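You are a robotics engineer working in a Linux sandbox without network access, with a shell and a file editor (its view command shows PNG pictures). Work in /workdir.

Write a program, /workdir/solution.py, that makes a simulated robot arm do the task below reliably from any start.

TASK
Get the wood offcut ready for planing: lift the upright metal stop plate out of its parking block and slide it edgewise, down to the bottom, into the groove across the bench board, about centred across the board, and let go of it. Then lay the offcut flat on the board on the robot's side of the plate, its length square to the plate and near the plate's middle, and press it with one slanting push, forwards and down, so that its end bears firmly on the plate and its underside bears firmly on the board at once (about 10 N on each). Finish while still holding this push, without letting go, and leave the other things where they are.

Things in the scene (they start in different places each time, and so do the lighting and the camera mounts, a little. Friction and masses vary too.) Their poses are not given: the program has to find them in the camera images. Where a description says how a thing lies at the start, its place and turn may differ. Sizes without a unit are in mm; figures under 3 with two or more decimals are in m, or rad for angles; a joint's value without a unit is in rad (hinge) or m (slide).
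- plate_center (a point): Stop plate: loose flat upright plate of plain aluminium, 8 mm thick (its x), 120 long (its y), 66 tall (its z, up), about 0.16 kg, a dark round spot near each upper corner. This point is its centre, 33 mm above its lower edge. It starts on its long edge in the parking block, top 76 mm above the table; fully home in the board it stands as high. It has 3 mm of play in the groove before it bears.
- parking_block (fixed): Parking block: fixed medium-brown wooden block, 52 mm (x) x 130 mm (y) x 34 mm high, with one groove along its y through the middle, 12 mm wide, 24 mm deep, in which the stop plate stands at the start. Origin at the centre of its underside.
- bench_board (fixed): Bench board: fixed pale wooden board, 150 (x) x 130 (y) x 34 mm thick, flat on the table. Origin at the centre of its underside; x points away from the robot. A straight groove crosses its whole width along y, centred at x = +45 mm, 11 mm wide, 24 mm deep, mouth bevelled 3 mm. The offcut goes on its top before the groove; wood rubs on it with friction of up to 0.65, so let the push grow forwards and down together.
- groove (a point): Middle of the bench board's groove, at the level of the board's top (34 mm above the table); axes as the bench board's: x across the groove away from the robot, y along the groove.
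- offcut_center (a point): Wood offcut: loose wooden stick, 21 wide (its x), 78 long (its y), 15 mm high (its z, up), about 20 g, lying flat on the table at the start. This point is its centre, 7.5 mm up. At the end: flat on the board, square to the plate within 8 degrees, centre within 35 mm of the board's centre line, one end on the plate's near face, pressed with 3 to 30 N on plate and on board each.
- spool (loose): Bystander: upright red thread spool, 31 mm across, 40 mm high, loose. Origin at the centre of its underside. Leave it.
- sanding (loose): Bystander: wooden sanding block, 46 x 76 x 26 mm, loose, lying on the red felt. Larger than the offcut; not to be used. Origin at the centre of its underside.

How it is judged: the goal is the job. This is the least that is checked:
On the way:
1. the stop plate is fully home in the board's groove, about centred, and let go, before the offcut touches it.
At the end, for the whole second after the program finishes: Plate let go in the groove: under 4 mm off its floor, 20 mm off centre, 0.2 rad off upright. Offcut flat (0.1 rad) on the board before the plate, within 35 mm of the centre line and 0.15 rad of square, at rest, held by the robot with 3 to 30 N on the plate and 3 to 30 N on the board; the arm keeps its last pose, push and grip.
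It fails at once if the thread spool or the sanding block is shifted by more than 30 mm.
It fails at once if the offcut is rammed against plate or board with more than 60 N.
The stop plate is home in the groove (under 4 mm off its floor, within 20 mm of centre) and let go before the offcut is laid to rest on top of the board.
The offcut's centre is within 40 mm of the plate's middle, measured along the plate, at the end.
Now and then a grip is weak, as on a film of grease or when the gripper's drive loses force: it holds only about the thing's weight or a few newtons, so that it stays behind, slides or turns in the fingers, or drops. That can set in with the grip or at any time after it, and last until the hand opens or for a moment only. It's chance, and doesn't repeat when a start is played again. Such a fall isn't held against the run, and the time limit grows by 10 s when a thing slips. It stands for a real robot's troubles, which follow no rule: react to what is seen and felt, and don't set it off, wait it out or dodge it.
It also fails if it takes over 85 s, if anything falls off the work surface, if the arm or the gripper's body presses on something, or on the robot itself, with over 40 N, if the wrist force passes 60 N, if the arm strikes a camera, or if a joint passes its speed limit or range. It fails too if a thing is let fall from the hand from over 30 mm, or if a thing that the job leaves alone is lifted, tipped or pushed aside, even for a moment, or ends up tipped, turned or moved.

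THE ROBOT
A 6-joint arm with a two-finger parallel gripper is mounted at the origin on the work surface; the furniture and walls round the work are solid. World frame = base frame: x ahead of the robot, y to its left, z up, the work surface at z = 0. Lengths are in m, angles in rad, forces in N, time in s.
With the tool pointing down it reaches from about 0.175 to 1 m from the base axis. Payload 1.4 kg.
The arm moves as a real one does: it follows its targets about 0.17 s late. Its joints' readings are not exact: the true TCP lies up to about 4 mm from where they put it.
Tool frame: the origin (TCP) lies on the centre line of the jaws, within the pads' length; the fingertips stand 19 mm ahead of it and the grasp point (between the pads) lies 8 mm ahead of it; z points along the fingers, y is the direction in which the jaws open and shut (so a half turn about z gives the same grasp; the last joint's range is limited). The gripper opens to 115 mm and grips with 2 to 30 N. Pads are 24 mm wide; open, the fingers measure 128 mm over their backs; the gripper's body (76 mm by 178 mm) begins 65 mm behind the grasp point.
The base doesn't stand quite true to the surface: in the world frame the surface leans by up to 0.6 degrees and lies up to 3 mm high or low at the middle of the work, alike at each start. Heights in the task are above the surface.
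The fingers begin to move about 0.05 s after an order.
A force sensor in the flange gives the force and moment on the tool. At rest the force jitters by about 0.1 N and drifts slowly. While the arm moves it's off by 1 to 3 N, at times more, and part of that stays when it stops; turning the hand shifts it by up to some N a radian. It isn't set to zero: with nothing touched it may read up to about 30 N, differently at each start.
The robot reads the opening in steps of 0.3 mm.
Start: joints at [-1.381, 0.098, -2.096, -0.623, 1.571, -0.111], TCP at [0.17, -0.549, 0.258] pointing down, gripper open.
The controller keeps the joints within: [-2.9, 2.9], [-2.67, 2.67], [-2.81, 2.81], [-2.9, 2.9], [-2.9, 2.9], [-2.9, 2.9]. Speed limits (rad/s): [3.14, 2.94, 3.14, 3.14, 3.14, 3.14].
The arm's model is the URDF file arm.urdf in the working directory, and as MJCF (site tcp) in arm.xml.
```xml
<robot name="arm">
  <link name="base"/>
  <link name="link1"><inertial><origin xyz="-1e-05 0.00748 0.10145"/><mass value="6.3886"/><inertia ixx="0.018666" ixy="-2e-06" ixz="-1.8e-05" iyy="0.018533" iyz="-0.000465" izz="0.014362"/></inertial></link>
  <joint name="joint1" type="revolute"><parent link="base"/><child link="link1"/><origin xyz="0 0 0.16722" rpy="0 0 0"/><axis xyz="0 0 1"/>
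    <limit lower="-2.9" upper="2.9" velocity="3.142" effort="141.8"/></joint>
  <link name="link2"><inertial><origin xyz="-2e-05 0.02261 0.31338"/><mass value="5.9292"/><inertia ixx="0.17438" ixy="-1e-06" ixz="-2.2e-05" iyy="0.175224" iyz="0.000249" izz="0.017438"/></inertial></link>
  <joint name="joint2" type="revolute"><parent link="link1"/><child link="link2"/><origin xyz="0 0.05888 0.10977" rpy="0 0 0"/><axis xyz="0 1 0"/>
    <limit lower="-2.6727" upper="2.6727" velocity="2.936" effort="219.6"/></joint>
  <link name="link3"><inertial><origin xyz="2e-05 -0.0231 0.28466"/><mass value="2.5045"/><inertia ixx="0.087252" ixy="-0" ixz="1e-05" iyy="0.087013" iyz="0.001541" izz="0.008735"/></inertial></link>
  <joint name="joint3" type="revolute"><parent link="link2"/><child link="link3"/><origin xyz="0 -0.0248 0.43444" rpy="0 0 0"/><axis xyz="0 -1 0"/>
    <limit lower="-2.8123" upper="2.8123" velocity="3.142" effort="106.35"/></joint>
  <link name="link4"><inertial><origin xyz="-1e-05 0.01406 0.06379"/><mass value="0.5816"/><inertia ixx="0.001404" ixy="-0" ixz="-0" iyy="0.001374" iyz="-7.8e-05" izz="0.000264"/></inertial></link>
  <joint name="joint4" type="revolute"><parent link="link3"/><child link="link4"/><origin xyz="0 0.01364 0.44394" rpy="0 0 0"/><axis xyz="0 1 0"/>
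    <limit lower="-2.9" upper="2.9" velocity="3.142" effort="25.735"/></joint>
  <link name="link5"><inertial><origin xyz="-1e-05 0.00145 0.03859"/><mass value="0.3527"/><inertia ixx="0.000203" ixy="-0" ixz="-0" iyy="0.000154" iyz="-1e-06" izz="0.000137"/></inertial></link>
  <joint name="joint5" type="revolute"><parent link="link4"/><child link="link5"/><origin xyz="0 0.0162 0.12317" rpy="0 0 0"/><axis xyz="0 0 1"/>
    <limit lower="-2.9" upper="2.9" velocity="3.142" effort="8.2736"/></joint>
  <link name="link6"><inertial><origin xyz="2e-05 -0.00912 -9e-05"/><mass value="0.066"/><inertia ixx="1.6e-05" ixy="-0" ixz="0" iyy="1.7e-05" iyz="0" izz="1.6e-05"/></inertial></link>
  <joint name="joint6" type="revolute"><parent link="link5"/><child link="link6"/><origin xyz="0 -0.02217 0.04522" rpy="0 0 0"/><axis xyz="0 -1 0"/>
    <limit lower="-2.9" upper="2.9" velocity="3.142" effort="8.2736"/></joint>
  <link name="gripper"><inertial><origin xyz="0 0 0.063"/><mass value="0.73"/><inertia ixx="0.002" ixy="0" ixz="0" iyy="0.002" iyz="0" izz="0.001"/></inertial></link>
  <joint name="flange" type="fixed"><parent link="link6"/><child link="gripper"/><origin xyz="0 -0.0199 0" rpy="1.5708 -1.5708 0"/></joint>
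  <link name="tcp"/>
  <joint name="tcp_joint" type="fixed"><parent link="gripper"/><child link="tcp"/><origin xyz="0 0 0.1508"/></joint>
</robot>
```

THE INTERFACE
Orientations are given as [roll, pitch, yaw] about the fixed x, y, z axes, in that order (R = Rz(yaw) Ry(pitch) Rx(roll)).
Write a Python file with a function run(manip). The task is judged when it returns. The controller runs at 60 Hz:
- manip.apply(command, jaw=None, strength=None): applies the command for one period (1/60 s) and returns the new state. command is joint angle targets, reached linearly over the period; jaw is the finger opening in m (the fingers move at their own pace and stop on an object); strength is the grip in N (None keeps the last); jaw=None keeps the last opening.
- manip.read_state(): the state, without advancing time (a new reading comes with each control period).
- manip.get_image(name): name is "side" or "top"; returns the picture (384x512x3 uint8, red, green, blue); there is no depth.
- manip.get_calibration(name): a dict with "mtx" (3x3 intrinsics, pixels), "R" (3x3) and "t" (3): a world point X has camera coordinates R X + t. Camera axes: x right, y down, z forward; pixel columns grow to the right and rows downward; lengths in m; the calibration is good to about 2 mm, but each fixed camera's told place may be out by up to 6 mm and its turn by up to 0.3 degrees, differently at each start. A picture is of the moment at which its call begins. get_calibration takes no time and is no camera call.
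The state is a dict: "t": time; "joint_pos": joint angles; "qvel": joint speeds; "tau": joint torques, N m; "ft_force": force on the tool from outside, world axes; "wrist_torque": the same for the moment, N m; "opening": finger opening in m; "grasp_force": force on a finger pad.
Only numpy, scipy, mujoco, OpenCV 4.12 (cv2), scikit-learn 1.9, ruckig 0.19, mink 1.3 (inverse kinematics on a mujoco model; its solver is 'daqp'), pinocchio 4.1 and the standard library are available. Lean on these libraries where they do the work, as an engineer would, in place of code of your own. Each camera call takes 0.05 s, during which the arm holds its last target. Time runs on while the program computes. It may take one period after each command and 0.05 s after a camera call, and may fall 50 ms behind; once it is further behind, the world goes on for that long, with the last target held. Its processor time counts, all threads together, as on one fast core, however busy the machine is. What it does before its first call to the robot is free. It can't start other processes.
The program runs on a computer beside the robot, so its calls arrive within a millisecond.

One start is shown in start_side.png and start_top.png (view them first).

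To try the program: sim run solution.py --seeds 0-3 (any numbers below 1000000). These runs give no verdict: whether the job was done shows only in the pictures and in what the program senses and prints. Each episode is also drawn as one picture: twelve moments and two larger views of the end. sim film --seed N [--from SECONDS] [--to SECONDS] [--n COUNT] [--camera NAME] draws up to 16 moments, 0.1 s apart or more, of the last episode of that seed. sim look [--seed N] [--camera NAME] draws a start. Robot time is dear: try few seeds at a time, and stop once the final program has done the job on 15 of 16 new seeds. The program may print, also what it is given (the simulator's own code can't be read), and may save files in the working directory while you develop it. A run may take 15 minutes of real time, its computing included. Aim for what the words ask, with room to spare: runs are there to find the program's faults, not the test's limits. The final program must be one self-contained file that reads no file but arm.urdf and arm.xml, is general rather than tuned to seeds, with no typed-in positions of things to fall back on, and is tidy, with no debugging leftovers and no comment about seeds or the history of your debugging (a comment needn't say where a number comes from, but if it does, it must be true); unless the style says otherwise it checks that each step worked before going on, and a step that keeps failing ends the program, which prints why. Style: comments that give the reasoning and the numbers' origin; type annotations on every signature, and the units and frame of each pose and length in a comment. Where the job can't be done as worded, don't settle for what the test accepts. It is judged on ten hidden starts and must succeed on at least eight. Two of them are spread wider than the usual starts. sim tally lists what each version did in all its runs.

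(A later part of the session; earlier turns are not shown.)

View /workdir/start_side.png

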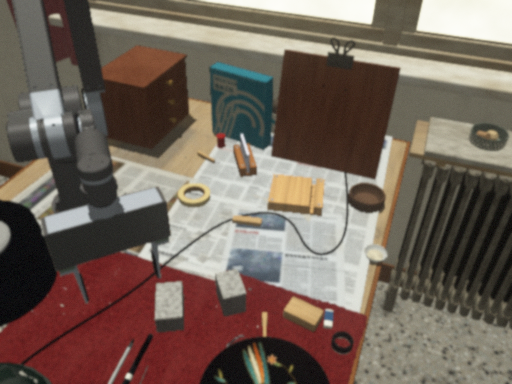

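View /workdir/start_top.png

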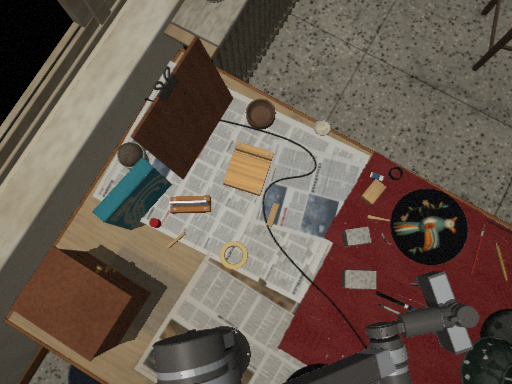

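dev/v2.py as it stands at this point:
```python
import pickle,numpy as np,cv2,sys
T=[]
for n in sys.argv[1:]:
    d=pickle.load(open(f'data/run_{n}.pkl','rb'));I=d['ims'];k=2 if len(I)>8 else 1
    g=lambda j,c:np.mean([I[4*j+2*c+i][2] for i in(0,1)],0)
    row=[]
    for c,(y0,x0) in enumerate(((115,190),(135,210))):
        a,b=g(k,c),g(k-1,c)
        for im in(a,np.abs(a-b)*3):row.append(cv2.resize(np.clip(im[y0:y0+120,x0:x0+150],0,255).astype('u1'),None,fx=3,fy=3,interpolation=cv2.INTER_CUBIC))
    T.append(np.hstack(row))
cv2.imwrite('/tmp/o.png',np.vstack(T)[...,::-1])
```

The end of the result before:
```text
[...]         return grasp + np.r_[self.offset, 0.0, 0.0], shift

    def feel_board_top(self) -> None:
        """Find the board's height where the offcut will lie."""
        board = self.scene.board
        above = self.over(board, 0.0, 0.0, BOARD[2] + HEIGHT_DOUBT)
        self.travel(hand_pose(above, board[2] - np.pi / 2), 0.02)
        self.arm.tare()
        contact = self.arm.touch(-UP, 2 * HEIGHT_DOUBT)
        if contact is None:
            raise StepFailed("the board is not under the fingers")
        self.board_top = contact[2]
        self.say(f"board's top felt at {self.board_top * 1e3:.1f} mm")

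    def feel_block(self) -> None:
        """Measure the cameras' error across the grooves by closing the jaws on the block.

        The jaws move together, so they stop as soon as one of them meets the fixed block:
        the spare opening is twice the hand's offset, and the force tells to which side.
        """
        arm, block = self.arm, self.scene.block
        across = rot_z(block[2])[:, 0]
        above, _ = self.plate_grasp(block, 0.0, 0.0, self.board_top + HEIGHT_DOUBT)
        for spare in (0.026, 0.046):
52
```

```bash
cd /workdir; sim run solution.py --seeds 2000-2007 | grep -v -e printed -e "top felt"
```

```text
seed 2000: ran (44.98 s, 1.01 s of it while the program computed)
  peaks (forces smoothed over 0.04 s; joint_speed as a share of its limit): {'wrist_N': 17.84, 'joint_speed': 0.6}
     10.7 s  parking block felt -2.0 mm from where it is seen
     22.4 s  groove felt +0.5 mm from the aim
     25.7 s  plate seen -5.9 mm off centre, -1.6 mm up
     43.7 s  holding 12.6 N forwards and 13.5 N down
seed 2001: ran (46.58 s, 0.95 s of it while the program computed)
  peaks (forces smoothed over 0.04 s; joint_speed as a share of its limit): {'wrist_N': 18.93, 'joint_speed': 0.55}
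     10.5 s  parking block felt -3.0 mm from where it is seen
     21.9 s  groove felt -0.1 mm from the aim
     25.3 s  plate seen -3.8 mm off centre, +0.1 mm up
    the grip on the offcut is only 0.7 N; gripping again
    the grip on the offcut is only 0.7 N; gripping again
     45.3 s  holding 12.4 N forwards and 14.4 N down
seed 2002: ran (45.58 s, 1.0 s of it while the program computed)
  peaks (forces smoothed over 0.04 s; joint_speed as a share of its limit): {'wrist_N': 18.61, 'joint_speed': 0.66}
     10.5 s  parking block felt +0.3 mm from where it is seen
     21.9 s  groove felt +0.3 mm from the aim
     25.4 s  plate seen +2.6 mm off centre, +0.9 mm up
     44.3 s  holding 12.5 N forwards and 13.8 N down
seed 2003: ran (45.16 s, 0.99 s of it while the program computed)
  peaks (forces smoothed over 0.04 s; joint_speed as a share of its limit): {'wrist_N': 18.07, 'joint_speed': 0.63}
     10.8 s  parking block felt +0.9 mm from where it is seen
     22.7 s  groove felt -1.5 mm from the aim
     26.0 s  plate seen -4.6 mm off centre, -0.6 mm up
     43.9 s  holding 12.5 N forwards and 13.2 N down
seed 2004: ran (45.82 s, 0.98 s of it while the program computed)
  peaks (forces smoothed over 0.04 s; joint_speed as a share of its limit): {'wrist_N': 18.49, 'joint_speed': 0.62}
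     10.5 s  parking block felt -1.5 mm from where it is seen
     22.3 s  groove felt -1.2 mm from the aim
     25.7 s  plate seen +0.0 mm off centre, -0.2 mm up
     44.5 s  holding 12.5 N forwards and 13.7 N down
seed 2005: ran (45.49 s, 0.99 s of it while the program computed)
  peaks (forces smoothed over 0.04 s; joint_speed as a share of its limit): {'wrist_N': 17.86, 'joint_speed': 0.53}
     10.9 s  parking block felt -0.2 mm from where it is seen
     22.5 s  groove felt +1.0 mm from the aim
     25.8 s  plate seen +2.6 mm off centre, -1.5 mm up
     44.2 s  holding 12.8 N forwards and 12.5 N down
seed 2006: ran (47.85 s, 1.0 s of it while the program computed)
  peaks (forces smoothed over 0.04 s; joint_speed as a share of its limit): {'wrist_N': 19.1, 'joint_speed': 0.63}
     11.3 s  parking block felt -9.9 mm from where it is seen
    the grip on the plate is only 5.4 N; gripping again
     24.9 s  groove felt -0.4 mm from the aim
     28.2 s  plate seen -3.9 mm off centre, -2.7 mm up
     46.5 s  holding 12.6 N forwards and 14.5 N down
seed 2007: ran (46.37 s, 1.0 s of it while the program computed)
  peaks (forces smoothed over 0.04 s; joint_speed as a share of its limit): {'wrist_N': 17.79, 'joint_speed': 0.57}
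     10.8 s  parking block felt -4.3 mm from where it is seen
     22.6 s  groove felt +0.1 mm from the aim
     26.0 s  plate seen -0.6 mm off centre, -1.3 mm up
     45.1 s  holding 12.4 N forwards and 12.6 N down
seed 2000 drawn, picture: /workdir/pics/film_108_2000.png
seed 2001 drawn, picture: /workdir/pics/film_108_2001.png
seed 2002 drawn, picture: /workdir/pics/film_108_2002.png
seed 2003 drawn, picture: /workdir/pics/film_108_2003.png
seed 2004 drawn, picture: /workdir/pics/film_108_2004.png
seed 2005 drawn, picture: /workdir/pics/film_108_2005.png
seed 2006 drawn, picture: /workdir/pics/film_108_2006.png
seed 2007 drawn, picture: /workdir/pics/film_108_2007.png
8 run
```

```bash
cd /workdir; sim run solution.py --seeds 2008-2015 | grep -v -e printed -e "top felt"; python - <<'E'
import cv2,glob,numpy as np
T=[]
for s in range(2000,2016):
    f=sorted(glob.glob(f'pics/film_*_{s}.png'))[-1];i=cv2.imread(f)[675:,600:][165:315,265:435]
    i=cv2.resize(i,None,fx=2.7,fy=2.7,interpolation=cv2.INTER_CUBIC);cv2.putText(i,str(s),(5,20),0,.7,(0,255,255),2);T.append(i)
cv2.imwrite('/tmp/o.png',np.vstack([np.hstack(T[i:i+4]) for i in range(0,16,4)]))
E
```

View /tmp/o.png

```text
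seed 2008: ran (47.96 s, 1.01 s of it while the program computed)
  peaks (forces smoothed over 0.04 s; joint_speed as a share of its limit): {'wrist_N': 17.92, 'joint_speed': 0.6}
     10.8 s  parking block felt +3.9 mm from where it is seen
     23.5 s  groove felt -2.9 mm from the aim
     27.1 s  plate seen +1.2 mm off centre, -2.2 mm up
     46.7 s  holding 12.8 N forwards and 12.9 N down
seed 2009: ran (45.44 s, 1.06 s of it while the program computed)
  peaks (forces smoothed over 0.04 s; joint_speed as a share of its limit): {'wrist_N': 17.19, 'joint_speed': 0.59}
     10.6 s  parking block felt -2.4 mm from where it is seen
     21.9 s  groove felt -0.3 mm from the aim
     25.4 s  plate seen +1.4 mm off centre, -1.2 mm up
     44.1 s  holding 12.7 N forwards and 12.1 N down
seed 2010: ran (48.6 s, 1.03 s of it while the program computed)
  peaks (forces smoothed over 0.04 s; joint_speed as a share of its limit): {'wrist_N': 18.45, 'joint_speed': 0.73}
     11.4 s  parking block felt -1.4 mm from where it is seen
     25.9 s  groove felt +4.1 mm from the aim
     29.3 s  plate seen -6.6 mm off centre, -3.3 mm up
     47.3 s  holding 12.5 N forwards and 13.9 N down
seed 2011: ran (46.1 s, 1.05 s of it while the program computed)
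  peaks (forces smoothed over 0.04 s; joint_speed as a share of its limit): {'wrist_N': 17.91, 'joint_speed': 0.58}
     11.0 s  parking block felt +0.6 mm from where it is seen
     22.6 s  groove felt -1.1 mm from the aim
     25.9 s  plate seen -1.2 mm off centre, +1.9 mm up
     44.8 s  holding 12.8 N forwards and 12.5 N down
seed 2012: ran (45.53 s, 1.08 s of it while the program computed)
  peaks (forces smoothed over 0.04 s; joint_speed as a share of its limit): {'wrist_N': 18.03, 'joint_speed': 0.64}
     10.5 s  parking block felt +0.0 mm from where it is seen
     21.7 s  groove felt -0.6 mm from the aim
     25.1 s  plate seen -4.2 mm off centre, -0.2 mm up
     44.2 s  holding 12.7 N forwards and 13.4 N down
seed 2013: ran (46.63 s, 0.97 s of it while the program computed)
  peaks (forces smoothed over 0.04 s; joint_speed as a share of its limit): {'wrist_N': 17.53, 'joint_speed': 0.56}
     10.4 s  parking block felt -2.1 mm from where it is seen
    the grip on the plate is only 6.3 N; gripping again
     23.2 s  groove felt -1.5 mm from the aim
     26.7 s  plate seen -0.2 mm off centre, -0.6 mm up
     45.3 s  holding 12.6 N forwards and 12.5 N down
seed 2014: ran (48.33 s, 1.0 s of it while the program computed)
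  peaks (forces smoothed over 0.04 s; joint_speed as a share of its limit): {'wrist_N': 19.8, 'joint_speed': 0.55}
     10.8 s  parking block felt +0.0 mm from where it is seen
    the grip on the plate is only 5.6 N; gripping again
     24.1 s  groove felt -2.3 mm from the aim
     27.4 s  plate seen -4.9 mm off centre, -3.3 mm up
     47.0 s  holding 12.5 N forwards and 14.3 N down
seed 2015: ran (45.86 s, 0.99 s of it while the program computed)
  peaks (forces smoothed over 0.04 s; joint_speed as a share of its limit): {'wrist_N': 18.33, 'joint_speed': 0.54}
     10.7 s  parking block felt -3.5 mm from where it is seen
     22.7 s  groove felt +0.0 mm from the aim
     26.0 s  plate seen -1.0 mm off centre, -3.5 mm up
     44.6 s  holding 12.6 N forwards and 13.7 N down
seed 2008 drawn, picture: /workdir/pics/film_116_2008.png
seed 2009 drawn, picture: /workdir/pics/film_116_2009.png
seed 2010 drawn, picture: /workdir/pics/film_116_2010.png
seed 2011 drawn, picture: /workdir/pics/film_116_2011.png
seed 2012 drawn, picture: /workdir/pics/film_116_2012.png
seed 2013 drawn, picture: /workdir/pics/film_116_2013.png
seed 2014 drawn, picture: /workdir/pics/film_116_2014.png
seed 2015 drawn, picture: /workdir/pics/film_116_2015.png
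8 run
```

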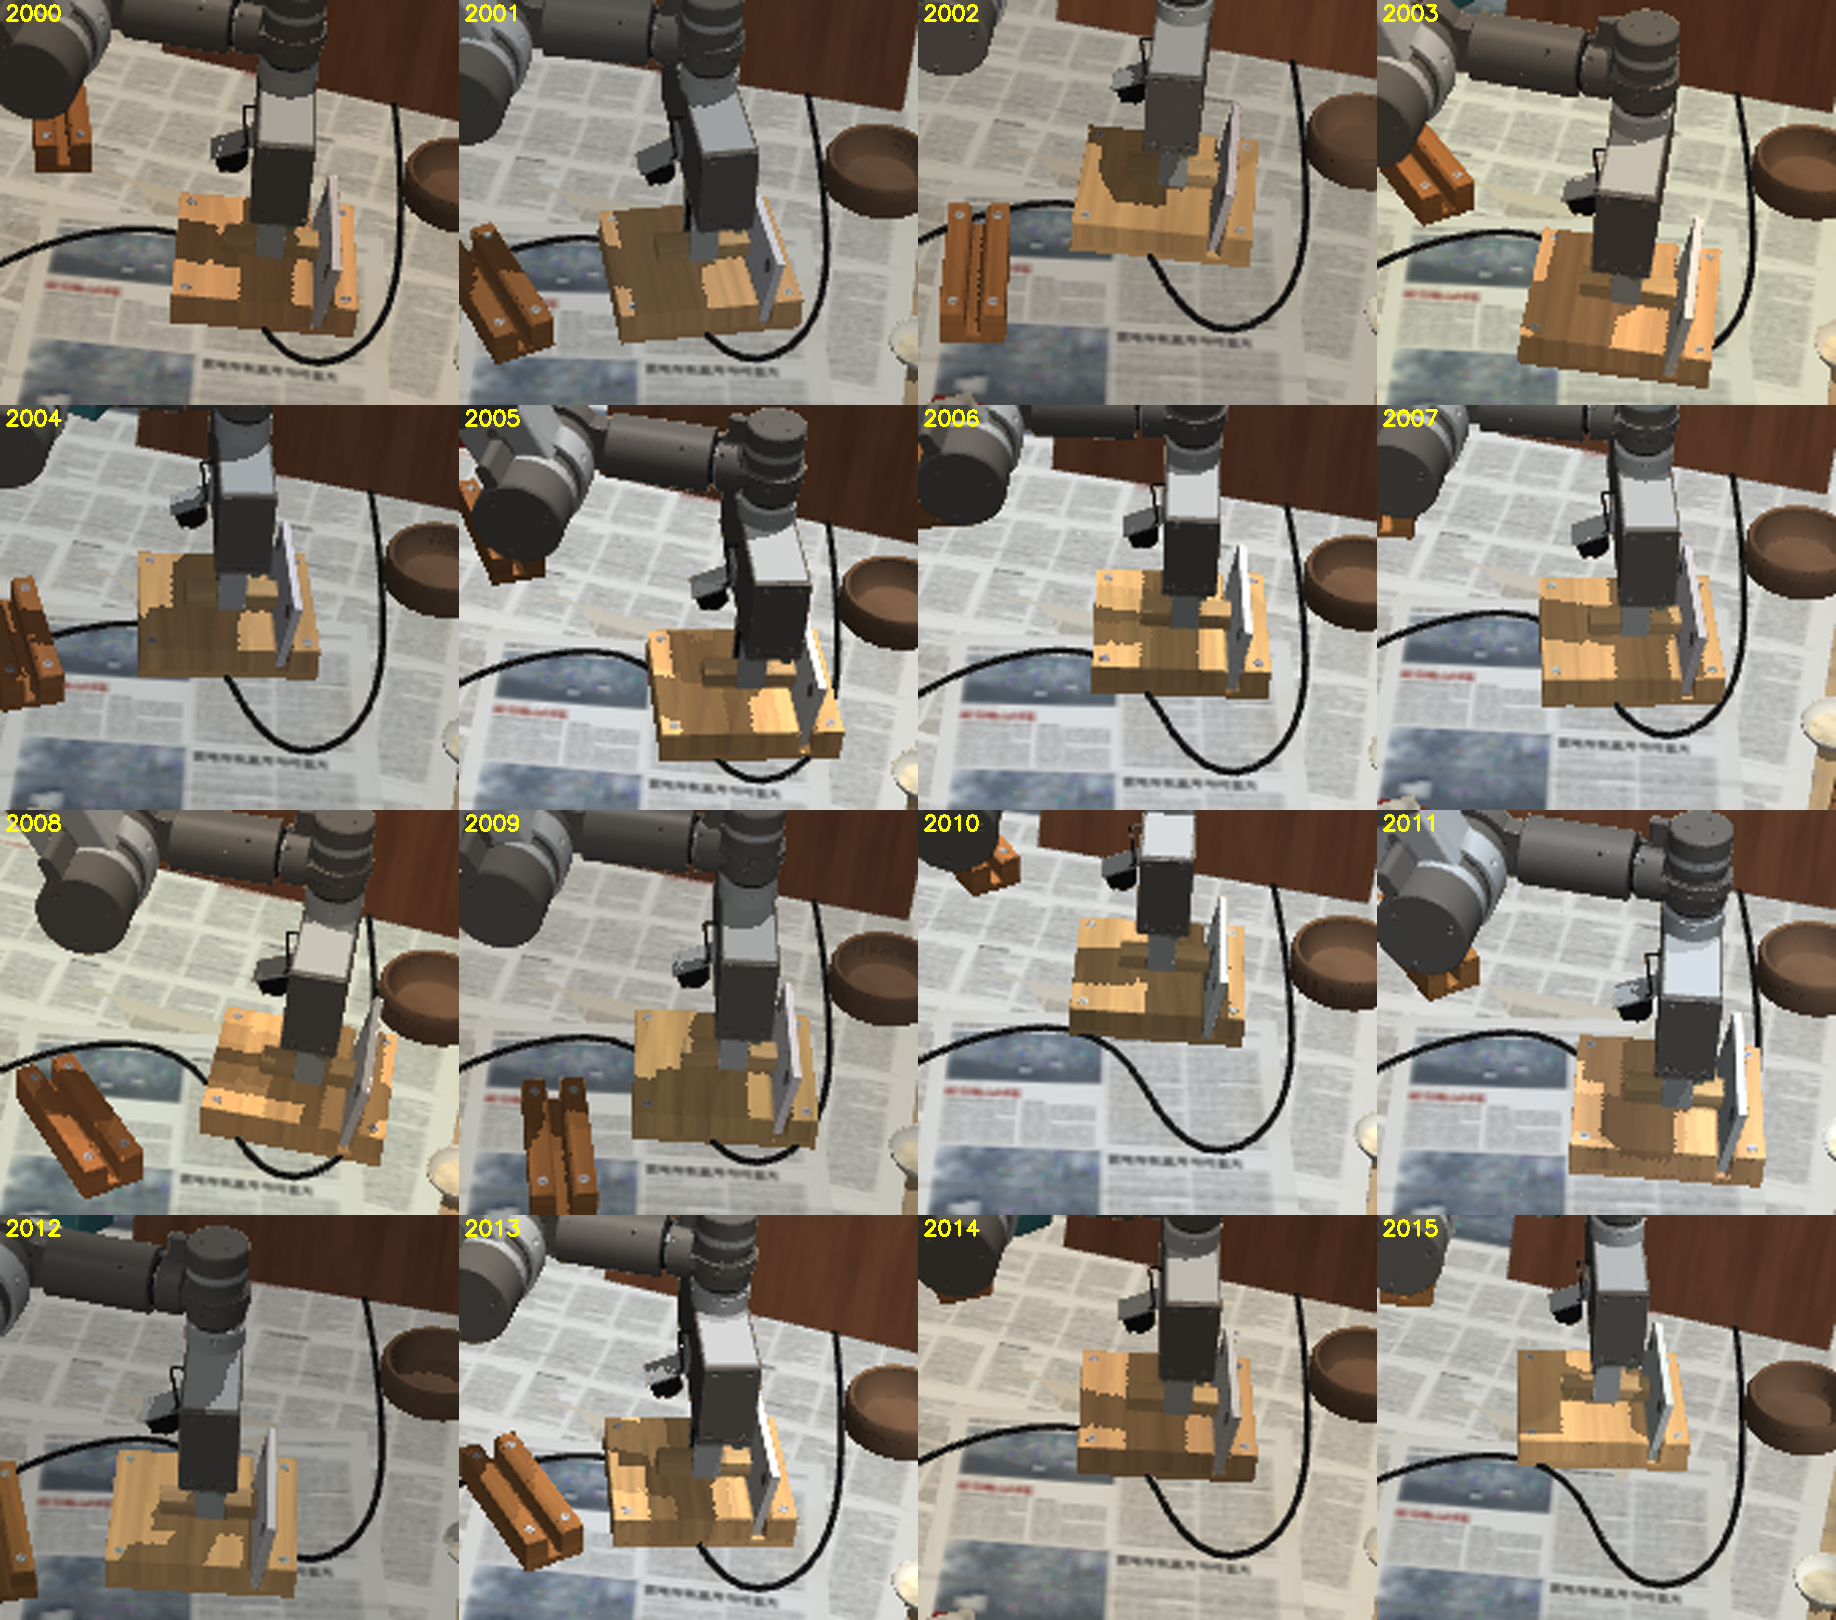

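```bash
cd /workdir; sim tally solution.py | tail -8; grep -n -i -e seed -e debug -e 'open(' solution.py; rm -rf __pycache__
```

```text
version 7, dev/logged.py: 4 runs, on seeds 103,125,136-137; peak wrist force 47 N, highest fall 0 mm, largest shift of a thing to be left alone 0 mm
version 8, dev/logged.py: 4 runs, on seeds 105,125,136-137; peak wrist force 0 N, highest fall 0 mm, largest shift of a thing to be left alone 0 mm
version 9, dev/logged.py: 4 runs, on seeds 2,4-5,100; peak wrist force 0 N, highest fall 0 mm, largest shift of a thing to be left alone 0 mm
version 10, dev/logged.py: 4 runs, on seeds 105,125,136-137; peak wrist force 21 N, highest fall 0 mm, largest shift of a thing to be left alone 0 mm
version 11, dev/logged.py: 4 runs, on seeds 2,4-5,100; peak wrist force 60 N, highest fall 35 mm, largest shift of a thing to be left alone 0 mm
version 12, dev/logged.py: 6 runs, on seeds 2,4-5,100-101,104; peak wrist force 19 N, highest fall 15 mm, largest shift of a thing to be left alone 0 mm
version 13, dev/logged.py: 4 runs, on seeds 4,101,104,106; peak wrist force 19 N, highest fall 1 mm, largest shift of a thing to be left alone 0 mm
version 14, solution.py as it stands: 16 runs, on seeds 2000-2015; peak wrist force 20 N, highest fall 0 mm, largest shift of a thing to be left alone 0 mm
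```

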